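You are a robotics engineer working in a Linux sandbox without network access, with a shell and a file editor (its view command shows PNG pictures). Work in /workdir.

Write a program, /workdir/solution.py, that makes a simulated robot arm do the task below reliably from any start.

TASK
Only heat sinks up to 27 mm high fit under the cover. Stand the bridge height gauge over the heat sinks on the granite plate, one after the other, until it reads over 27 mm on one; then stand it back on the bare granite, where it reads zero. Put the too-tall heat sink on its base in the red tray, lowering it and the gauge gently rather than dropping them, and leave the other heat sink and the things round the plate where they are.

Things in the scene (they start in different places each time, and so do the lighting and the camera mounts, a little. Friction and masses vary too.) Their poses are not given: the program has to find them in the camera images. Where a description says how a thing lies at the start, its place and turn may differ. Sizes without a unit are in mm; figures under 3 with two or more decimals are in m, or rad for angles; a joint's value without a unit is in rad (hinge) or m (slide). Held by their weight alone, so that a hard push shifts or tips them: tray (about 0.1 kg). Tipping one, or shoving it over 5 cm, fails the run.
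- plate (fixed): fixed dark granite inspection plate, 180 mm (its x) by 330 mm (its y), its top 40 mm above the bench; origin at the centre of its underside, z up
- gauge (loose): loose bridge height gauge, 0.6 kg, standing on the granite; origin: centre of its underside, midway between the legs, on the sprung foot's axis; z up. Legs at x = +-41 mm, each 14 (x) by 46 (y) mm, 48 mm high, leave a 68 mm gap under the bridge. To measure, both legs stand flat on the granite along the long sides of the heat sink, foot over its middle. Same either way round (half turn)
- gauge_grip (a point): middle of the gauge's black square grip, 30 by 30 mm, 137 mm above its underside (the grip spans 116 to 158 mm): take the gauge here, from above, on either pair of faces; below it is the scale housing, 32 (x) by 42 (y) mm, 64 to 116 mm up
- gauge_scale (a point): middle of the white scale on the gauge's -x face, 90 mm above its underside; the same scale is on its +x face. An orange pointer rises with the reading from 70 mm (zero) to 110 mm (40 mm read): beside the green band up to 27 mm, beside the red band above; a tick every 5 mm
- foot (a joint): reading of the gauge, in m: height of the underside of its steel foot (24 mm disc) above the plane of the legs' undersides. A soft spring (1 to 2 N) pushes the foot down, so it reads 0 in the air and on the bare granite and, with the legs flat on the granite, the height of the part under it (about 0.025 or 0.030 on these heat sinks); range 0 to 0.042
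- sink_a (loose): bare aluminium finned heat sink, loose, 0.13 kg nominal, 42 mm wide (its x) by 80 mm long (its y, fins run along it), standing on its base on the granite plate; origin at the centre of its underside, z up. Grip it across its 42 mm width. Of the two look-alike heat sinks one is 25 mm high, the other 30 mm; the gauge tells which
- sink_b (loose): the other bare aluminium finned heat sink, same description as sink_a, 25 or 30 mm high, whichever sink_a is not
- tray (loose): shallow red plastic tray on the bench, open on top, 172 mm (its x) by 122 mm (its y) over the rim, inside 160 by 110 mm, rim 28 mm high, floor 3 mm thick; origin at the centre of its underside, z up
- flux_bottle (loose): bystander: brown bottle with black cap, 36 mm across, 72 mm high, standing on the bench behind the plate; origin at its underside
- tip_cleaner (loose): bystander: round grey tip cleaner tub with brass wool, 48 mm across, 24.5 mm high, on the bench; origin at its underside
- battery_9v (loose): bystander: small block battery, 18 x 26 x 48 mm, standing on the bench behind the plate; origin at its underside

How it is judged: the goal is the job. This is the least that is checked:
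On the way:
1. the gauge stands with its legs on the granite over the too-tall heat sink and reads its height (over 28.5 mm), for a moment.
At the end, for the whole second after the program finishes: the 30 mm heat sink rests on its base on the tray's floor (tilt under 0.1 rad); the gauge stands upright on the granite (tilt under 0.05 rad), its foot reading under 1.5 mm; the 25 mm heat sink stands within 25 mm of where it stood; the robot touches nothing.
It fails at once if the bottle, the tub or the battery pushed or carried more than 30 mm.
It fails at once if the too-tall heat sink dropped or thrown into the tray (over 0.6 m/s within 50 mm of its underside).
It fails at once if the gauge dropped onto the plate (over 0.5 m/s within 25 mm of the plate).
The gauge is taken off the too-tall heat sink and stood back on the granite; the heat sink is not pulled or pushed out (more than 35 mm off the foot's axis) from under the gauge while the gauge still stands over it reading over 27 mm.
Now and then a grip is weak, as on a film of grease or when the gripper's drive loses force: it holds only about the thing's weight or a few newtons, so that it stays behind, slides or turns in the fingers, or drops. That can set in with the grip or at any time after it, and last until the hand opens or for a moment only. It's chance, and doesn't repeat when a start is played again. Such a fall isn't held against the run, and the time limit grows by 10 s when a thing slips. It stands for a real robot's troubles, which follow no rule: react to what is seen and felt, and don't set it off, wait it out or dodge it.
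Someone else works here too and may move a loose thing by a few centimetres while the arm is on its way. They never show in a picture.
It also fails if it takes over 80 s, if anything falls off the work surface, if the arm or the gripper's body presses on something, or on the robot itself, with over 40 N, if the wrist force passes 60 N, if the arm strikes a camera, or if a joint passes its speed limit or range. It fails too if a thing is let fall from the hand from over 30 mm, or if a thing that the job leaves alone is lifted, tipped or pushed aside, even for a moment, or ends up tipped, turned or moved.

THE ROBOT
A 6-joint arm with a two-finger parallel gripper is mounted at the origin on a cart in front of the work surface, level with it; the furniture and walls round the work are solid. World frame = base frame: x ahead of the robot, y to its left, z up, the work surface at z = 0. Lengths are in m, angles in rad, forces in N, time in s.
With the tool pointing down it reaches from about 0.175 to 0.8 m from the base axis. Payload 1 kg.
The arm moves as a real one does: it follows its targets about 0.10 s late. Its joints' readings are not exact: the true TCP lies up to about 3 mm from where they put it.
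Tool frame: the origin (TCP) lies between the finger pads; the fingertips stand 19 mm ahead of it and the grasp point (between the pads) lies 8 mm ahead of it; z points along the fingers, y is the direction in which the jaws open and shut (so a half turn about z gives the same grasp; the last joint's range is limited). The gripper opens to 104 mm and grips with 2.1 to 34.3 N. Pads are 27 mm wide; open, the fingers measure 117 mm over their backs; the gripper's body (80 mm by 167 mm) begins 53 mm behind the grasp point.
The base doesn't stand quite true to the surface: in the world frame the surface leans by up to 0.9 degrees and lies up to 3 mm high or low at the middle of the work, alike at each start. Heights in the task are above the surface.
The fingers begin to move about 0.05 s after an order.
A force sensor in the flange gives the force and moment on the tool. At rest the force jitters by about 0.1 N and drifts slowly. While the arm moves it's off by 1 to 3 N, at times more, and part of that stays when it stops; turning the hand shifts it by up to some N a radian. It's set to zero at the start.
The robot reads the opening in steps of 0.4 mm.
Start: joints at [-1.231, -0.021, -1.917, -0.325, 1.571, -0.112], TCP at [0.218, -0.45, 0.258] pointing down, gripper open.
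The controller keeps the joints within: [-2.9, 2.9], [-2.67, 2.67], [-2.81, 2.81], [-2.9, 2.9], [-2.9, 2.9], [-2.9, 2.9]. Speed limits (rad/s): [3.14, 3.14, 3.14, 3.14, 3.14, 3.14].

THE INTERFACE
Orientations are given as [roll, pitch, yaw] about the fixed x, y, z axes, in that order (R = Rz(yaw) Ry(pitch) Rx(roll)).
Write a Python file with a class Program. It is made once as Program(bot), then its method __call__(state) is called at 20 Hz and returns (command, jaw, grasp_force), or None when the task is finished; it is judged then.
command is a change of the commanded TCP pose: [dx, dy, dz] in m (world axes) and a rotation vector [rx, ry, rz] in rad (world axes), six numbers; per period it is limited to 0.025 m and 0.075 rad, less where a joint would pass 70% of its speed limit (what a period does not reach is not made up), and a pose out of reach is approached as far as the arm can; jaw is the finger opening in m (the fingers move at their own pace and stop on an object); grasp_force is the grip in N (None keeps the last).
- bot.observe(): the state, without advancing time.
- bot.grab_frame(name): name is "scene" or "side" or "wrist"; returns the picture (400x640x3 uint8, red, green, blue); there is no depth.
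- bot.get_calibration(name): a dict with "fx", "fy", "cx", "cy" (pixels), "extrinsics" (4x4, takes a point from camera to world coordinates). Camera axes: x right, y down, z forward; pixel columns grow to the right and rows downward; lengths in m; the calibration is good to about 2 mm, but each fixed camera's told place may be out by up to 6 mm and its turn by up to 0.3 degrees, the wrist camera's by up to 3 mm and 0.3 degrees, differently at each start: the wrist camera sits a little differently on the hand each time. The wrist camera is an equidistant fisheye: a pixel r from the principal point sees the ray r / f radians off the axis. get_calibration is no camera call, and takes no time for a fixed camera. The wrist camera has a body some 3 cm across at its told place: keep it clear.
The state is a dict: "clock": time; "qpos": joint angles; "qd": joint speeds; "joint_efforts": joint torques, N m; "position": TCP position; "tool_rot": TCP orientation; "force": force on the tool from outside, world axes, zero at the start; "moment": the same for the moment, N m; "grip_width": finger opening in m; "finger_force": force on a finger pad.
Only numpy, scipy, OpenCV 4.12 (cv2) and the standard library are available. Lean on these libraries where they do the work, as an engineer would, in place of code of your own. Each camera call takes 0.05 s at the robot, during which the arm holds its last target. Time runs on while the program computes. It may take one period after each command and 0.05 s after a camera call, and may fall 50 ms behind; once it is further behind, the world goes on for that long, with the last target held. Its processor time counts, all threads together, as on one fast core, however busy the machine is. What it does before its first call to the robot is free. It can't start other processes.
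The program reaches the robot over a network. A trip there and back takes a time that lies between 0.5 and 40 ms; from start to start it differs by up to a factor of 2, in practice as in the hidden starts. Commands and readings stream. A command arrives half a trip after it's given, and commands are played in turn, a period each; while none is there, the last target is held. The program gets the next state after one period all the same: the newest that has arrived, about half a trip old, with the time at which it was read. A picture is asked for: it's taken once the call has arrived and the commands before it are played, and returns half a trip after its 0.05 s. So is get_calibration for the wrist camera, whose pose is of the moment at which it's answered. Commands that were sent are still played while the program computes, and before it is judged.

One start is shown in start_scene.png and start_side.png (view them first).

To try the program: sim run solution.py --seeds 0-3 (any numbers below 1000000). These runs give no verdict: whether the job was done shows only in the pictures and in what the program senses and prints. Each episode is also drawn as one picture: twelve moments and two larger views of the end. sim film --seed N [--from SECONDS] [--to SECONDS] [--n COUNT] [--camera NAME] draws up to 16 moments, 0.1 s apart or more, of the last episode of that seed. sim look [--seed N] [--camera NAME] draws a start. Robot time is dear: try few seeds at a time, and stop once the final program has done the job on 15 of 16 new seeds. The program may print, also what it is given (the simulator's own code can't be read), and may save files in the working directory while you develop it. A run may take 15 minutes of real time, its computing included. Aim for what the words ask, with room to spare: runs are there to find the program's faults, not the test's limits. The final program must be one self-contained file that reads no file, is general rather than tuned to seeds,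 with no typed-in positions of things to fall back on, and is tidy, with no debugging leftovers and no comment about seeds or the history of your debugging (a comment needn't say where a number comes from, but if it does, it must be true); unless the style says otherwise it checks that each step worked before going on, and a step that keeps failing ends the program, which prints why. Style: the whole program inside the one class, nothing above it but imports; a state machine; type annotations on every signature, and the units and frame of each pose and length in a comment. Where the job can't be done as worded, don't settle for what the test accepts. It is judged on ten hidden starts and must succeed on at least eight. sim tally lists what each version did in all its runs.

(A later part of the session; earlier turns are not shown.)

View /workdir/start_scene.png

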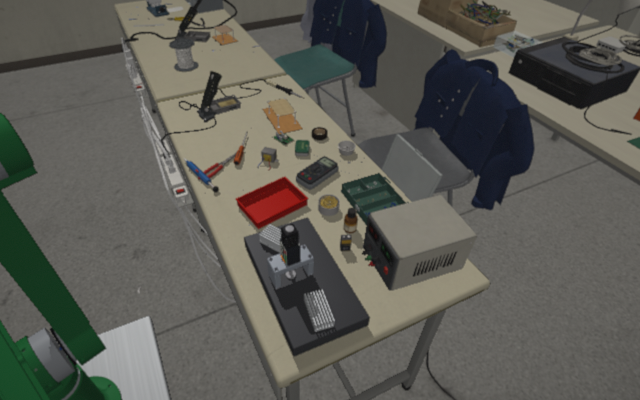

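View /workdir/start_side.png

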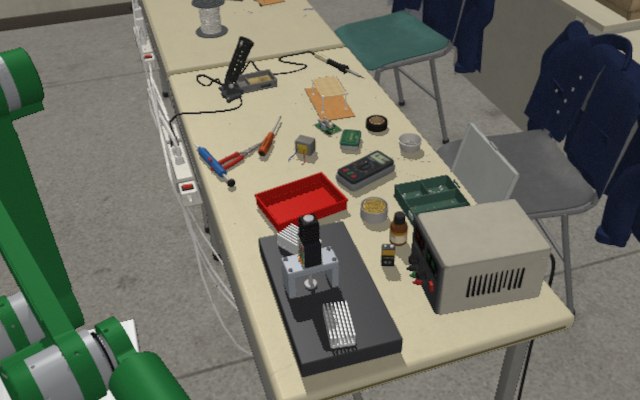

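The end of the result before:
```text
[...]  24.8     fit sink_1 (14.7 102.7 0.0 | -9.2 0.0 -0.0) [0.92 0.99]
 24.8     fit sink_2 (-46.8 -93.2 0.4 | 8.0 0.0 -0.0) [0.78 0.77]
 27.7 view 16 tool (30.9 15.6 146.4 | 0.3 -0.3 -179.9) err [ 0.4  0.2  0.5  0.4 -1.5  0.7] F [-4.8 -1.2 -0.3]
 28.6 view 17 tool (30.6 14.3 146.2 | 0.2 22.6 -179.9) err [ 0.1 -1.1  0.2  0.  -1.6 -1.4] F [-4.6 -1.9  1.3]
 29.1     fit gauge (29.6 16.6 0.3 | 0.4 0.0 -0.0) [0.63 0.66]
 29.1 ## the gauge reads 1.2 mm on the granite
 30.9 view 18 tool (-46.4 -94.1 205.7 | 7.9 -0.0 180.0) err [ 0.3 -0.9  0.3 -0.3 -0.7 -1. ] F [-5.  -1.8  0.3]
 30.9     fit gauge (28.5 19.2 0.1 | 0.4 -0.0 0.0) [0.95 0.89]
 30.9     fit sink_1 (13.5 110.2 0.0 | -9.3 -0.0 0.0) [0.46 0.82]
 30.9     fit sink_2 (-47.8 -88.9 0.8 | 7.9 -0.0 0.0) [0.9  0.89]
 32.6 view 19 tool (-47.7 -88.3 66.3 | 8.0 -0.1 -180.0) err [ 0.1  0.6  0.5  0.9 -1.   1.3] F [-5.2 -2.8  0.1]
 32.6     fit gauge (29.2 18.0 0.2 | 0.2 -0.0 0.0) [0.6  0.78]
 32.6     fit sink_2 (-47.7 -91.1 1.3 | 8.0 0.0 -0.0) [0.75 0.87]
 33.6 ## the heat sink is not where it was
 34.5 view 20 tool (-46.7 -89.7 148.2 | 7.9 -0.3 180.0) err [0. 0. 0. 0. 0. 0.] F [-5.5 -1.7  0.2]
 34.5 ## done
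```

```bash
cd /workdir; python3 u.py 0 f 10.3 17.6; python3 u.py 0 f 32.5 34; python3 u.py 0 1 3 5 8 9 10 17 19 20
```

View /workdir/a.png

```text
10.34 [484.2  83.1 182.7] 182.2 [-3.4 -0.8  0. ] 0.0 103.8 0.0
11.07 [484.1  83.5 182.6] 182.2 [-3.7 -0.4  0.1] 0.0 103.8 0.0
11.12 [484.1  83.5 182.6] 182.2 [-3.5 -0.6  0.1] 0.0 100.4 0.0
11.18 [484.1  83.5 182.6] 182.2 [-3.7 -0.6  0. ] 0.0 90.2 0.0
11.22 [484.1  83.5 182.6] 182.2 [-3.4 -0.5  0.2] 0.0 77.3 0.0
11.28 [484.1  83.5 182.6] 182.2 [-3.8 -0.5  0.1] 0.0 63.3 0.0
11.32 [484.1  83.5 182.6] 182.2 [-3.7 -0.4  0.1] 0.0 49.3 0.0
11.38 [484.1  83.5 182.6] 182.2 [-3.8  0.6  0.4] 0.0 34.9 1.3
11.43 [484.1  82.6 182.5] 182.2 [-5.6 -0.8  0.6] 0.0 29.9 27.8
11.47 [484.2  82.4 182.5] 182.2 [-6.  -0.5  1.4] 0.0 29.9 27.8
11.53 [484.2  82.6 182.5] 182.2 [-6.  -0.5  1.6] 0.0 29.9 27.8
11.57 [484.1  82.9 182.5] 183.0 [-4.1 -1.   0.4] 0.0 29.9 27.8
11.62 [484.1  82.8 182.5] 184.8 [-5.  -0.7  1.1] 0.0 29.9 27.8
11.68 [484.1  82.6 182.4] 187.2 [-5.7 -0.9  2. ] 0.0 29.9 27.8
11.72 [483.9  82.6 182.4] 189.6 [-1.9 -0.7 -0.4] 0.0 29.9 27.8
11.78 [483.1  82.4 182.5] 191.5 [-1.9 -0.4 -3.5] 0.0 29.9 27.8
11.82 [482.   81.9 182.9] 192.2 [-3.4 -0.7 -4.9] 0.0 29.9 27.9
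11.88 [480.8  82.1 183.5] 192.2 [-4.2 -0.9 -7. ] 0.0 29.9 27.9
11.93 [480.9  82.8 185.3] 192.2 [-3.6 -0.8 -6.3] 0.0 29.9 27.9
11.97 [481.8  83.5 187.6] 192.2 [-3.5 -1.1 -6.2] 0.0 29.9 27.9
12.03 [482.4  84.1 189.3] 192.2 [-3.6 -1.2 -6.3] 0.0 29.9 27.9
12.07 [482.6  84.7 190.1] 192.2 [-3.6 -0.  -6.2] 0.0 29.9 27.9
12.12 [482.8  85.1 190.5] 191.5 [-3.4 -0.6 -6.2] 0.0 29.9 27.9
12.27 [483.2  84.7 191.4] 194.0 [-4.3 -0.3 -6.5] 0.0 29.9 27.9
12.32 [483.3  84.3 191.9] 197.7 [-3.6  0.  -6.7] 0.0 29.9 27.9
12.37 [483.3  84.  192.9] 202.1 [-3.8 -0.2 -6.7] 0.0 29.9 27.9
12.42 [483.2  83.9 195.1] 207.0 [-4.5 -0.  -7.4] 0.0 29.9 27.9
12.47 [483.4  83.8 198.6] 211.9 [-3.8  0.2 -6.6] 0.0 29.9 27.9
12.52 [483.7  83.7 203.2] 216.4 [-3.8  0.2 -7.2] 0.0 29.9 27.9
12.57 [484.   83.5 208.2] 220.1 [-3.5  0.6 -6.4] 0.0 29.9 27.9
12.62 [484.3  83.4 213.3] 222.6 [-4.  -0.3 -5.8] 0.0 29.9 27.9
12.67 [484.4  83.4 217.9] 223.5 [-4.1 -0.8 -6.4] 0.0 29.9 27.9
12.72 [484.5  83.3 221.7] 223.5 [-3.8 -0.5 -6.2] 0.0 29.9 27.9
12.77 [484.6  83.3 224.4] 223.5 [-3.5 -0.1 -5.7] 0.0 29.9 27.9
12.82 [484.6  83.3 225.6] 223.5 [-3.3 -0.4 -6.1] 0.0 29.9 27.9
12.87 [484.3  83.2 225.7] 223.5 [-3.5 -0.7 -6. ] 0.0 29.9 27.9
12.92 [484.1  83.2 225.5] 223.5 [-3.8 -0.9 -6.6] 0.0 29.9 27.9
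12.97 [484.1  83.2 225.5] 225.5 [-3.3 -0.9 -6. ] 0.0 29.9 27.9
13.11 [484.1  83.2 225.5] 225.5 [-3.2 -0.5 -6.2] 0.0 29.9 27.9
13.16 [484.   83.1 225.5] 225.5 [-3.4 -0.6 -6.5] 0.0 29.9 27.9
13.21 [484.1  82.9 226.2] 225.4 [-3.2 -0.7 -6.4] 0.0 29.9 27.9
13.26 [483.5  81.9 227. ] 225.4 [-3.3  0.6 -6. ] 0.0 29.9 27.9
13.31 [481.9  79.2 227.2] 225.4 [-3.4 -0.1 -6.3] 0.0 29.9 27.9
13.36 [479.7  75.9 227. ] 225.3 [-2.9 -0.2 -6.2] 0.0 29.9 27.9
13.41 [476.9  72.1 226.9] 225.2 [-3.4  0.6 -6.2] 0.0 29.9 27.9
13.46 [473.8  67.4 226.8] 225.2 [-3.8  0.  -5.5] 0.0 29.9 27.9
13.51 [470.3  62.4 226.8] 225.1 [-3.9  0.3 -6.2] 0.0 29.9 27.9
13.56 [466.5  56.9 226.8] 225.1 [-4.2 -0.6 -6.3] 0.0 29.9 27.9
13.61 [462.5  51.1 226.7] 225.0 [-4.2 -0.3 -6.6] 0.0 29.9 27.9
13.66 [458.4  45.1 226.7] 224.9 [-4.2 -0.7 -6. ] 0.0 29.9 27.9
13.71 [454.3  39.  226.7] 224.9 [-4.6 -0.9 -6.4] 0.0 29.9 27.9
13.76 [450.1  32.9 226.6] 224.8 [-4.6 -1.  -6.3] 0.0 29.9 27.9
13.81 [446.   26.9 226.6] 224.8 [-5.6 -1.6 -5.7] 0.0 29.9 27.9
13.86 [442.1  20.9 226.5] 224.7 [-5.3 -1.2 -6.1] 0.0 29.9 27.9
13.91 [438.5  15.2 226.5] 224.7 [-5.2 -2.2 -5.9] 0.0 29.9 27.9
13.96 [435.2   9.8 226.4] 224.7 [-6.2 -1.4 -5.1] 0.0 29.9 27.9
14.01 [432.2   4.6 226.4] 224.7 [-5.  -2.5 -5.9] 0.0 29.9 27.9
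14.06 [429.8   1.1 226.4] 224.7 [-5.6 -1.3 -5.9] 0.0 29.9 27.9
14.11 [428.   -1.2 226.3] 224.7 [-5.2 -1.4 -5.6] 0.0 29.9 27.9
14.16 [426.7  -3.1 226.3] 224.7 [-5.2 -2.1 -5.9] 0.0 29.9 27.9
14.21 [426.   -3.7 226.1] 224.7 [-5.  -1.9 -5.9] 0.0 29.9 27.9
14.26 [425.7  -3.4 225.8] 224.7 [-5.2 -1.6 -6.2] 0.0 29.9 27.9
14.31 [425.4  -3.2 225.6] 224.7 [-5.1 -1.6 -6. ] 0.0 29.9 27.9
14.36 [425.3  -2.9 225.4] 224.3 [-5.  -1.8 -6.2] 0.0 29.9 27.9
14.97 [424.9  -1.3 224.8] 223.5 [-5. -2. -6.] 0.0 29.9 27.9
15.02 [424.9  -1.3 224.7] 222.1 [-5.  -2.  -6.1] 0.0 29.9 27.9
15.07 [424.8  -1.3 224.4] 220.3 [-5.2 -1.9 -5.8] 0.0 29.9 27.9
15.12 [424.8  -1.3 223.9] 218.1 [-5.4 -1.7 -5.6] 0.0 29.9 27.9
15.17 [424.9  -1.5 223. ] 215.7 [-5.7 -1.7 -5.5] 0.0 29.9 27.9
15.22 [425.   -1.7 221.3] 213.0 [-4.9 -1.9 -5.7] 0.0 29.9 27.9
15.27 [424.9  -1.9 219.1] 210.1 [-5.2 -1.8 -5.8] 0.0 29.9 27.9
15.32 [424.8  -2.  216.4] 207.2 [-5.3 -1.9 -5.9] 0.0 29.9 27.9
15.37 [424.8  -2.1 213.6] 204.2 [-5.1 -2.1 -6.2] 0.0 29.9 27.9
15.42 [424.9  -2.2 210.9] 201.2 [-6.1 -1.9 -3.9] 0.0 29.9 27.9
15.47 [425.2  -2.2 208.3] 198.3 [-5.6 -1.7 -4.3] 0.0 29.9 27.9
15.52 [425.3  -2.2 205.5] 195.6 [-5.9 -2.3 -4. ] 0.0 29.9 27.9
15.57 [425.2  -2.2 202.5] 193.2 [-4.6 -2.2 -4.2] 0.0 29.9 27.9
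15.62 [425.2  -2.2 199.6] 191.0 [-3.8 -1.9 -3.5] 0.0 29.9 27.9
15.67 [425.2  -2.2 196.8] 189.2 [-4.3 -1.8 -4.6] 0.0 29.9 27.9
15.72 [425.2  -2.2 194.3] 187.8 [-4.3 -1.6 -3.7] 0.0 29.9 27.9
15.77 [425.2  -2.2 192.1] 187.0 [-4.6 -1.9 -4.3] 0.0 29.9 27.9
15.82 [425.1  -2.2 190.2] 186.7 [-4.8 -1.9 -4.1] 0.0 29.9 27.9
15.87 [425.   -2.3 188.7] 186.7 [-4.8 -1.4 -4.1] 0.0 29.9 27.9
15.92 [425.   -2.3 187.6] 186.7 [-4.7 -1.4 -4.4] 0.0 29.9 27.9
15.97 [424.9  -2.4 187.1] 186.6 [-4.6 -1.3 -4.2] 0.0 29.9 27.9
16.02 [425.   -2.4 186.9] 186.5 [-4.9 -1.5 -3.9] 0.0 29.9 27.9
16.07 [425.   -2.4 186.9] 186.2 [-4.7 -1.7 -4. ] 0.0 29.9 27.9
16.12 [425.   -2.4 186.8] 185.9 [-4.9 -1.5 -3.9] 0.0 29.9 27.9
16.17 [425.   -2.4 186.7] 185.6 [-4.8 -1.6 -3.9] 0.0 29.9 27.9
16.22 [424.9  -2.3 186.4] 185.1 [-4.9 -1.7 -3.7] 0.0 29.9 27.9
16.27 [424.9  -2.3 186.1] 184.6 [-4.8 -2.  -3.5] 0.0 29.9 27.9
16.32 [424.9  -2.2 185.8] 184.1 [-5.1 -1.7 -3.6] 0.0 29.9 27.9
16.37 [424.9  -2.2 185.4] 183.5 [-5.1 -2.2 -3.6] 0.0 29.9 27.9
16.42 [424.9  -2.2 184.9] 182.9 [-5.  -2.2 -3.9] 0.0 29.9 27.9
16.47 [424.9  -2.2 184.3] 182.2 [-4.7 -2.  -3.8] 0.0 29.9 27.9
16.52 [424.9  -2.2 183.7] 181.5 [-4.5 -1.7 -3.8] 0.0 29.9 27.9
16.57 [424.9  -2.2 183.1] 180.8 [-4.4 -1.5 -3.9] 0.0 29.9 27.9
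16.62 [424.9  -2.2 182.4] 180.2 [-4.8 -1.9 -3.9] 0.0 29.9 27.9
16.67 [425.2  -2.2 182.2] 179.5 [-5.7 -1.5 -1. ] 0.0 29.9 27.9
16.72 [425.4  -2.3 182.1] 182.1 [-9.6 -1.2  3.6] 0.0 29.9 27.9
16.77 [425.7  -2.4 182.1] 182.1 [-10.5  -1.8   5.5] 0.0 29.9 27.9
16.82 [425.7  -2.3 182.1] 182.1 [-9.6 -1.7  4.2] 0.0 29.9 27.9
16.87 [425.7  -2.3 182.1] 182.1 [-9.4 -1.8  4.3] 0.104 29.9 27.9
16.92 [425.7  -2.3 182.1] 182.1 [-9.  -2.   4.7] 0.104 29.9 27.9
16.97 [425.7  -2.4 182. ] 182.1 [-5.3 -2.3 -0. ] 0.104 33.0 0.0
17.02 [425.7  -2.6 182. ] 182.1 [-4.9 -2.   0.1] 0.104 43.6 0.0
17.07 [425.6  -2.5 181.9] 182.1 [-5.2 -1.9  0.1] 0.104 56.5 0.0
17.12 [425.5  -2.3 181.9] 182.1 [-5.  -1.6  0.4] 0.104 70.5 0.0
17.17 [425.5  -2.2 181.8] 182.1 [-5.2 -1.8  0.3] 0.104 84.5 0.0
17.22 [425.5  -2.1 181.8] 182.1 [-5.2 -1.8 -0.1] 0.104 96.6 0.0
17.27 [425.4  -1.8 181.8] 182.1 [-5.1 -2.  -0.2] 0.104 101.2 0.0
17.32 [425.4  -1.6 181.8] 182.1 [-5.1 -2.1 -0.1] 0.104 102.7 0.0
17.37 [425.4  -1.3 181.7] 182.1 [-5.1 -2.2 -0.2] 0.104 103.5 0.0
17.42 [425.3  -1.  181.7] 182.1 [-5.2 -2.4 -0.5] 0.104 103.5 0.0
17.47 [425.3  -0.7 181.7] 182.1 [-5.2 -2.9 -0.3] 0.104 103.8 0.0
17.52 [425.4  -0.2 181.7] 182.1 [-5.3 -2.1 -0.7] 0.104 103.8 0.0
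32.53 [417.8   7.5 105. ] 104.3 [-5.2 -2.3 -0.2] 0.066 65.9 0.0
32.58 [418.1   7.4 104.9] 104.3 [-5.1 -2.2  0.1] 0.066 65.9 0.0
32.63 [418.1   7.4 104.8] 103.5 [-5.2 -2.8  0.1] 0.066 65.9 0.0
33.14 [418.1   7.1 104.4] 101.3 [-5.5 -2.   0.4] 0.066 65.9 0.0
33.19 [418.3   7.  104.3] 98.0 [-5.1 -2.1  0.9] 0.066 65.9 0.0
33.24 [418.4   6.9 103.4] 94.0 [-5.  -2.1  0.3] 0.066 65.9 0.0
33.29 [418.5   6.8 101.5] 89.4 [-5.1 -1.2  0.7] 0.066 65.9 0.0
33.34 [418.4   6.6  98.4] 84.7 [-4.8 -2.2  0.6] 0.066 65.9 0.0
33.39 [418.3   6.3  94.5] 80.2 [-6.1 -1.6  0.9] 0.066 65.9 0.0
33.44 [418.1   6.1  90.1] 76.1 [-5.  -2.1  0.3] 0.066 65.9 0.0
33.49 [419.8   5.9  88.7] 88.7 [-26.3   1.   36.5] 0.066 65.9 18.5
33.54 [422.7   5.6  88.5] 88.7 [-33.1   0.1  46.5] 0.066 65.9 23.3
33.59 [423.    5.6  88.8] 88.7 [-11.6  -1.6  16.4] 0.066 65.9 8.0
33.64 [422.4   5.6  89.3] 90.3 [-2.5 -1.7  3.3] 0.066 65.9 2.0
33.69 [421.5   5.6  89.1] 95.0 [-3.9 -2.1  2.7] 0.066 65.9 2.0
33.74 [420.8   5.5  89.3] 102.2 [-3.8 -1.8  0.1] 0.066 65.9 0.0
33.79 [419.1   5.4  89.8] 111.2 [-4.3 -2.5  0.1] 0.066 65.9 0.0
33.84 [417.7   5.1  92.7] 121.7 [-4.5 -2.1 -0.9] 0.066 65.9 0.0
33.89 [417.4   4.5  98.7] 132.9 [-5.2 -3.  -0.2] 0.066 65.9 0.0
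33.94 [417.5   3.8 107.1] 144.4 [-4.6 -2.  -0.6] 0.066 65.9 0.0
33.99 [417.8   3.8 117. ] 155.7 [-4.9 -2.6 -0.4] 0.066 65.9 0.0
```

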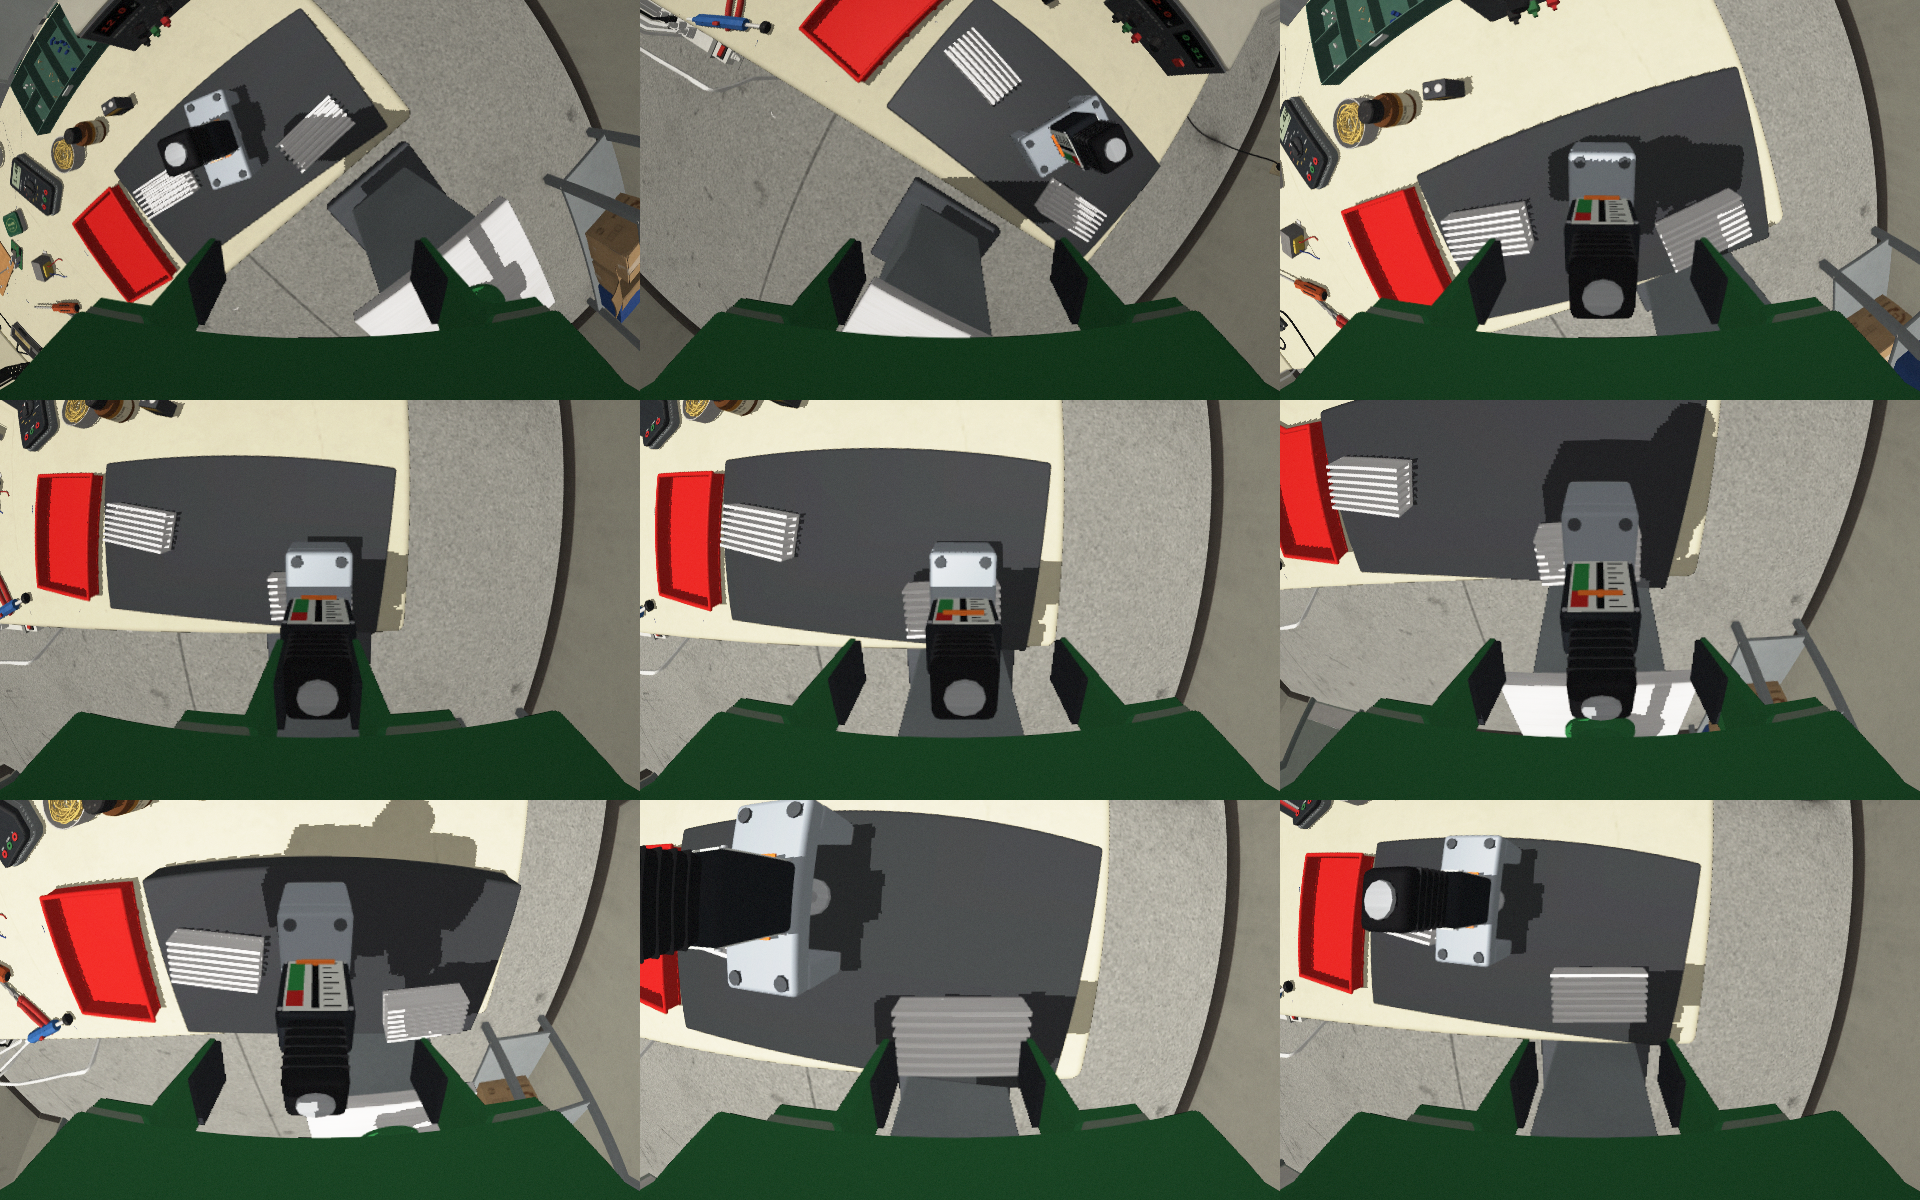

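```bash
cd /workdir; python3 u.py 0 f 26 27.4; python3 - <<'E'
from u import *
import importlib,solution
P=solution.Program;p=P.__new__(P);p.models=p.build_models()
V,L,T=load(0);O=[]
for k,k2 in ((9,12),(10,12),(16,18),(17,18)):
    rgb,cal,w,p.state,_,p.granite,p.mount_error=V[k];p.poses=V[k2][4]
    v=p.make_view(rgb,cal,w)
    if k in(9,16):
        G,_=p.refine('gauge',[v],p.poses['gauge'],.01,reaches=(.004,.003,.002));print(p.height_of(G),p.support('gauge',[v],G))
    zs,ys=np.arange(.120,.060,-.0001),np.arange(-.023,.023,.0001)
    face=np.dstack([np.full((len(zs),len(ys)),.0168),*np.meshgrid(ys,zs)])
    im=p.sample(v,rgb,p.to_world(G,face))
    for z in (70,97,110): im[(120-z)*10,:40]=(0,255,255)
    O.append(im)
    if k==10: print(cv2.cvtColor(im,cv2.COLOR_RGB2HSV)[60:280:10,[120,280]].reshape(-1,6))
sheet(O,4)
E
```

View /workdir/a.png

```text
26.02 [503.8 103.8 196.6] 189.7 [-5.  -1.3 -5.6] 0.0 29.9 28.0
26.07 [503.7 103.8 194.1] 188.3 [-5.  -1.7 -5.4] 0.0 29.9 28.0
26.12 [503.7 103.8 191.9] 187.4 [-4.6 -2.  -5.9] 0.0 29.9 28.0
26.17 [503.7 103.9 190.1] 187.1 [-4.9 -1.6 -6.4] 0.0 29.9 28.0
26.22 [503.7 103.9 188.7] 187.1 [-5.3 -1.4 -6.7] 0.0 29.9 28.0
26.27 [503.6 103.9 187.7] 187.1 [-5.1 -1.6 -6.5] 0.0 29.9 28.0
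26.32 [503.7 103.9 187.3] 187.1 [-5.1 -1.7 -6.4] 0.0 29.9 28.0
26.37 [503.7 103.9 187.3] 187.0 [-5.1 -1.8 -6.2] 0.0 29.9 28.0
26.42 [503.8 103.9 187.3] 186.7 [-5.1 -1.8 -6.1] 0.0 29.9 28.0
26.47 [503.9 104.  187.3] 186.4 [-5.  -1.8 -5.9] 0.0 29.9 28.0
26.52 [503.9 104.  187.2] 186.0 [-5.3 -1.5 -5.9] 0.0 29.9 28.0
26.57 [503.9 103.9 186.9] 185.6 [-5.2 -1.8 -5.9] 0.0 29.9 28.0
26.62 [503.8 104.  186.6] 185.1 [-5.3 -1.8 -6.2] 0.0 29.9 28.0
26.67 [503.8 104.  186.2] 184.6 [-5.  -1.5 -6.1] 0.0 29.9 28.0
26.72 [503.8 103.9 185.8] 184.0 [-5.  -1.6 -6.1] 0.0 29.9 28.0
26.77 [503.8 104.  185.3] 183.4 [-4.7 -1.9 -6.1] 0.0 29.9 28.0
26.82 [503.9 104.  185. ] 182.7 [-5.4 -2.  -4.7] 0.0 29.9 28.0
26.87 [504.2 104.  184.9] 182.0 [-7.3 -1.8 -2.2] 0.0 29.9 28.0
26.92 [504.3 104.1 184.9] 184.9 [-9.4 -2.   1.1] 0.0 29.9 28.0
26.97 [504.5 104.1 184.9] 184.9 [-11.8  -2.1   4.2] 0.0 29.9 28.0
27.02 [504.4 104.1 184.9] 184.9 [-11.5  -2.4   4.1] 0.0 29.9 28.0
27.07 [504.5 104.1 184.9] 184.9 [-11.4  -2.3   3.4] 0.104 29.9 28.0
27.12 [504.4 104.1 184.9] 184.9 [-11.3  -2.2   3.2] 0.104 29.9 28.0
27.17 [505.2 104.7 185.7] 184.9 [-5.8 -1.4  0.7] 0.104 33.0 0.0
27.22 [505.5 104.6 186. ] 184.9 [-4.8 -1.1 -0.2] 0.104 43.6 0.0
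27.27 [505.4 104.3 185.9] 184.9 [-4.7 -1.4 -0.2] 0.104 56.5 0.0
27.32 [505.3 104.2 185.8] 184.9 [-4.6 -1.4 -0.7] 0.104 70.1 0.0
27.37 [505.2 104.3 185.7] 184.9 [-4.6 -1.6 -0.5] 0.104 84.5 0.0
0.004254025514909116 (0.6227777777777772, 0.9438001784121325)
[[105  20  25 110  28  27]
 [  0   0  24  96  46  28]
 [ 30   4  70  40  11  71]
 [ 39  14 131  34  16 131]
 [ 30  11 145  30  12 146]
 [ 30  11 137  30  11 143]
 [ 30   7  75  30  11 144]
 [ 35  12 129  25  11 143]
 [ 33  16 143  34  12 144]
 [ 38  14 142  35  11 144]
 [ 34  13 142  30  12 144]
 [ 34  12 146  35  11 143]
 [ 35  11 145  34  12 145]
 [ 34  12 143  30  11 144]
 [ 21  18 143  25  19 145]
 [ 13  57 143  14  64 144]
 [ 10 185 150  11 190 158]
 [ 11 197 159  11 220 160]
 [ 10 202 163  11 216 162]
 [ 11 199 158  11 207 159]
 [ 11 125 151  12 125 149]
 [ 17  40 145  19  39 143]]
0.0034714222934929145 (0.6227777777777772, 1.0)
```

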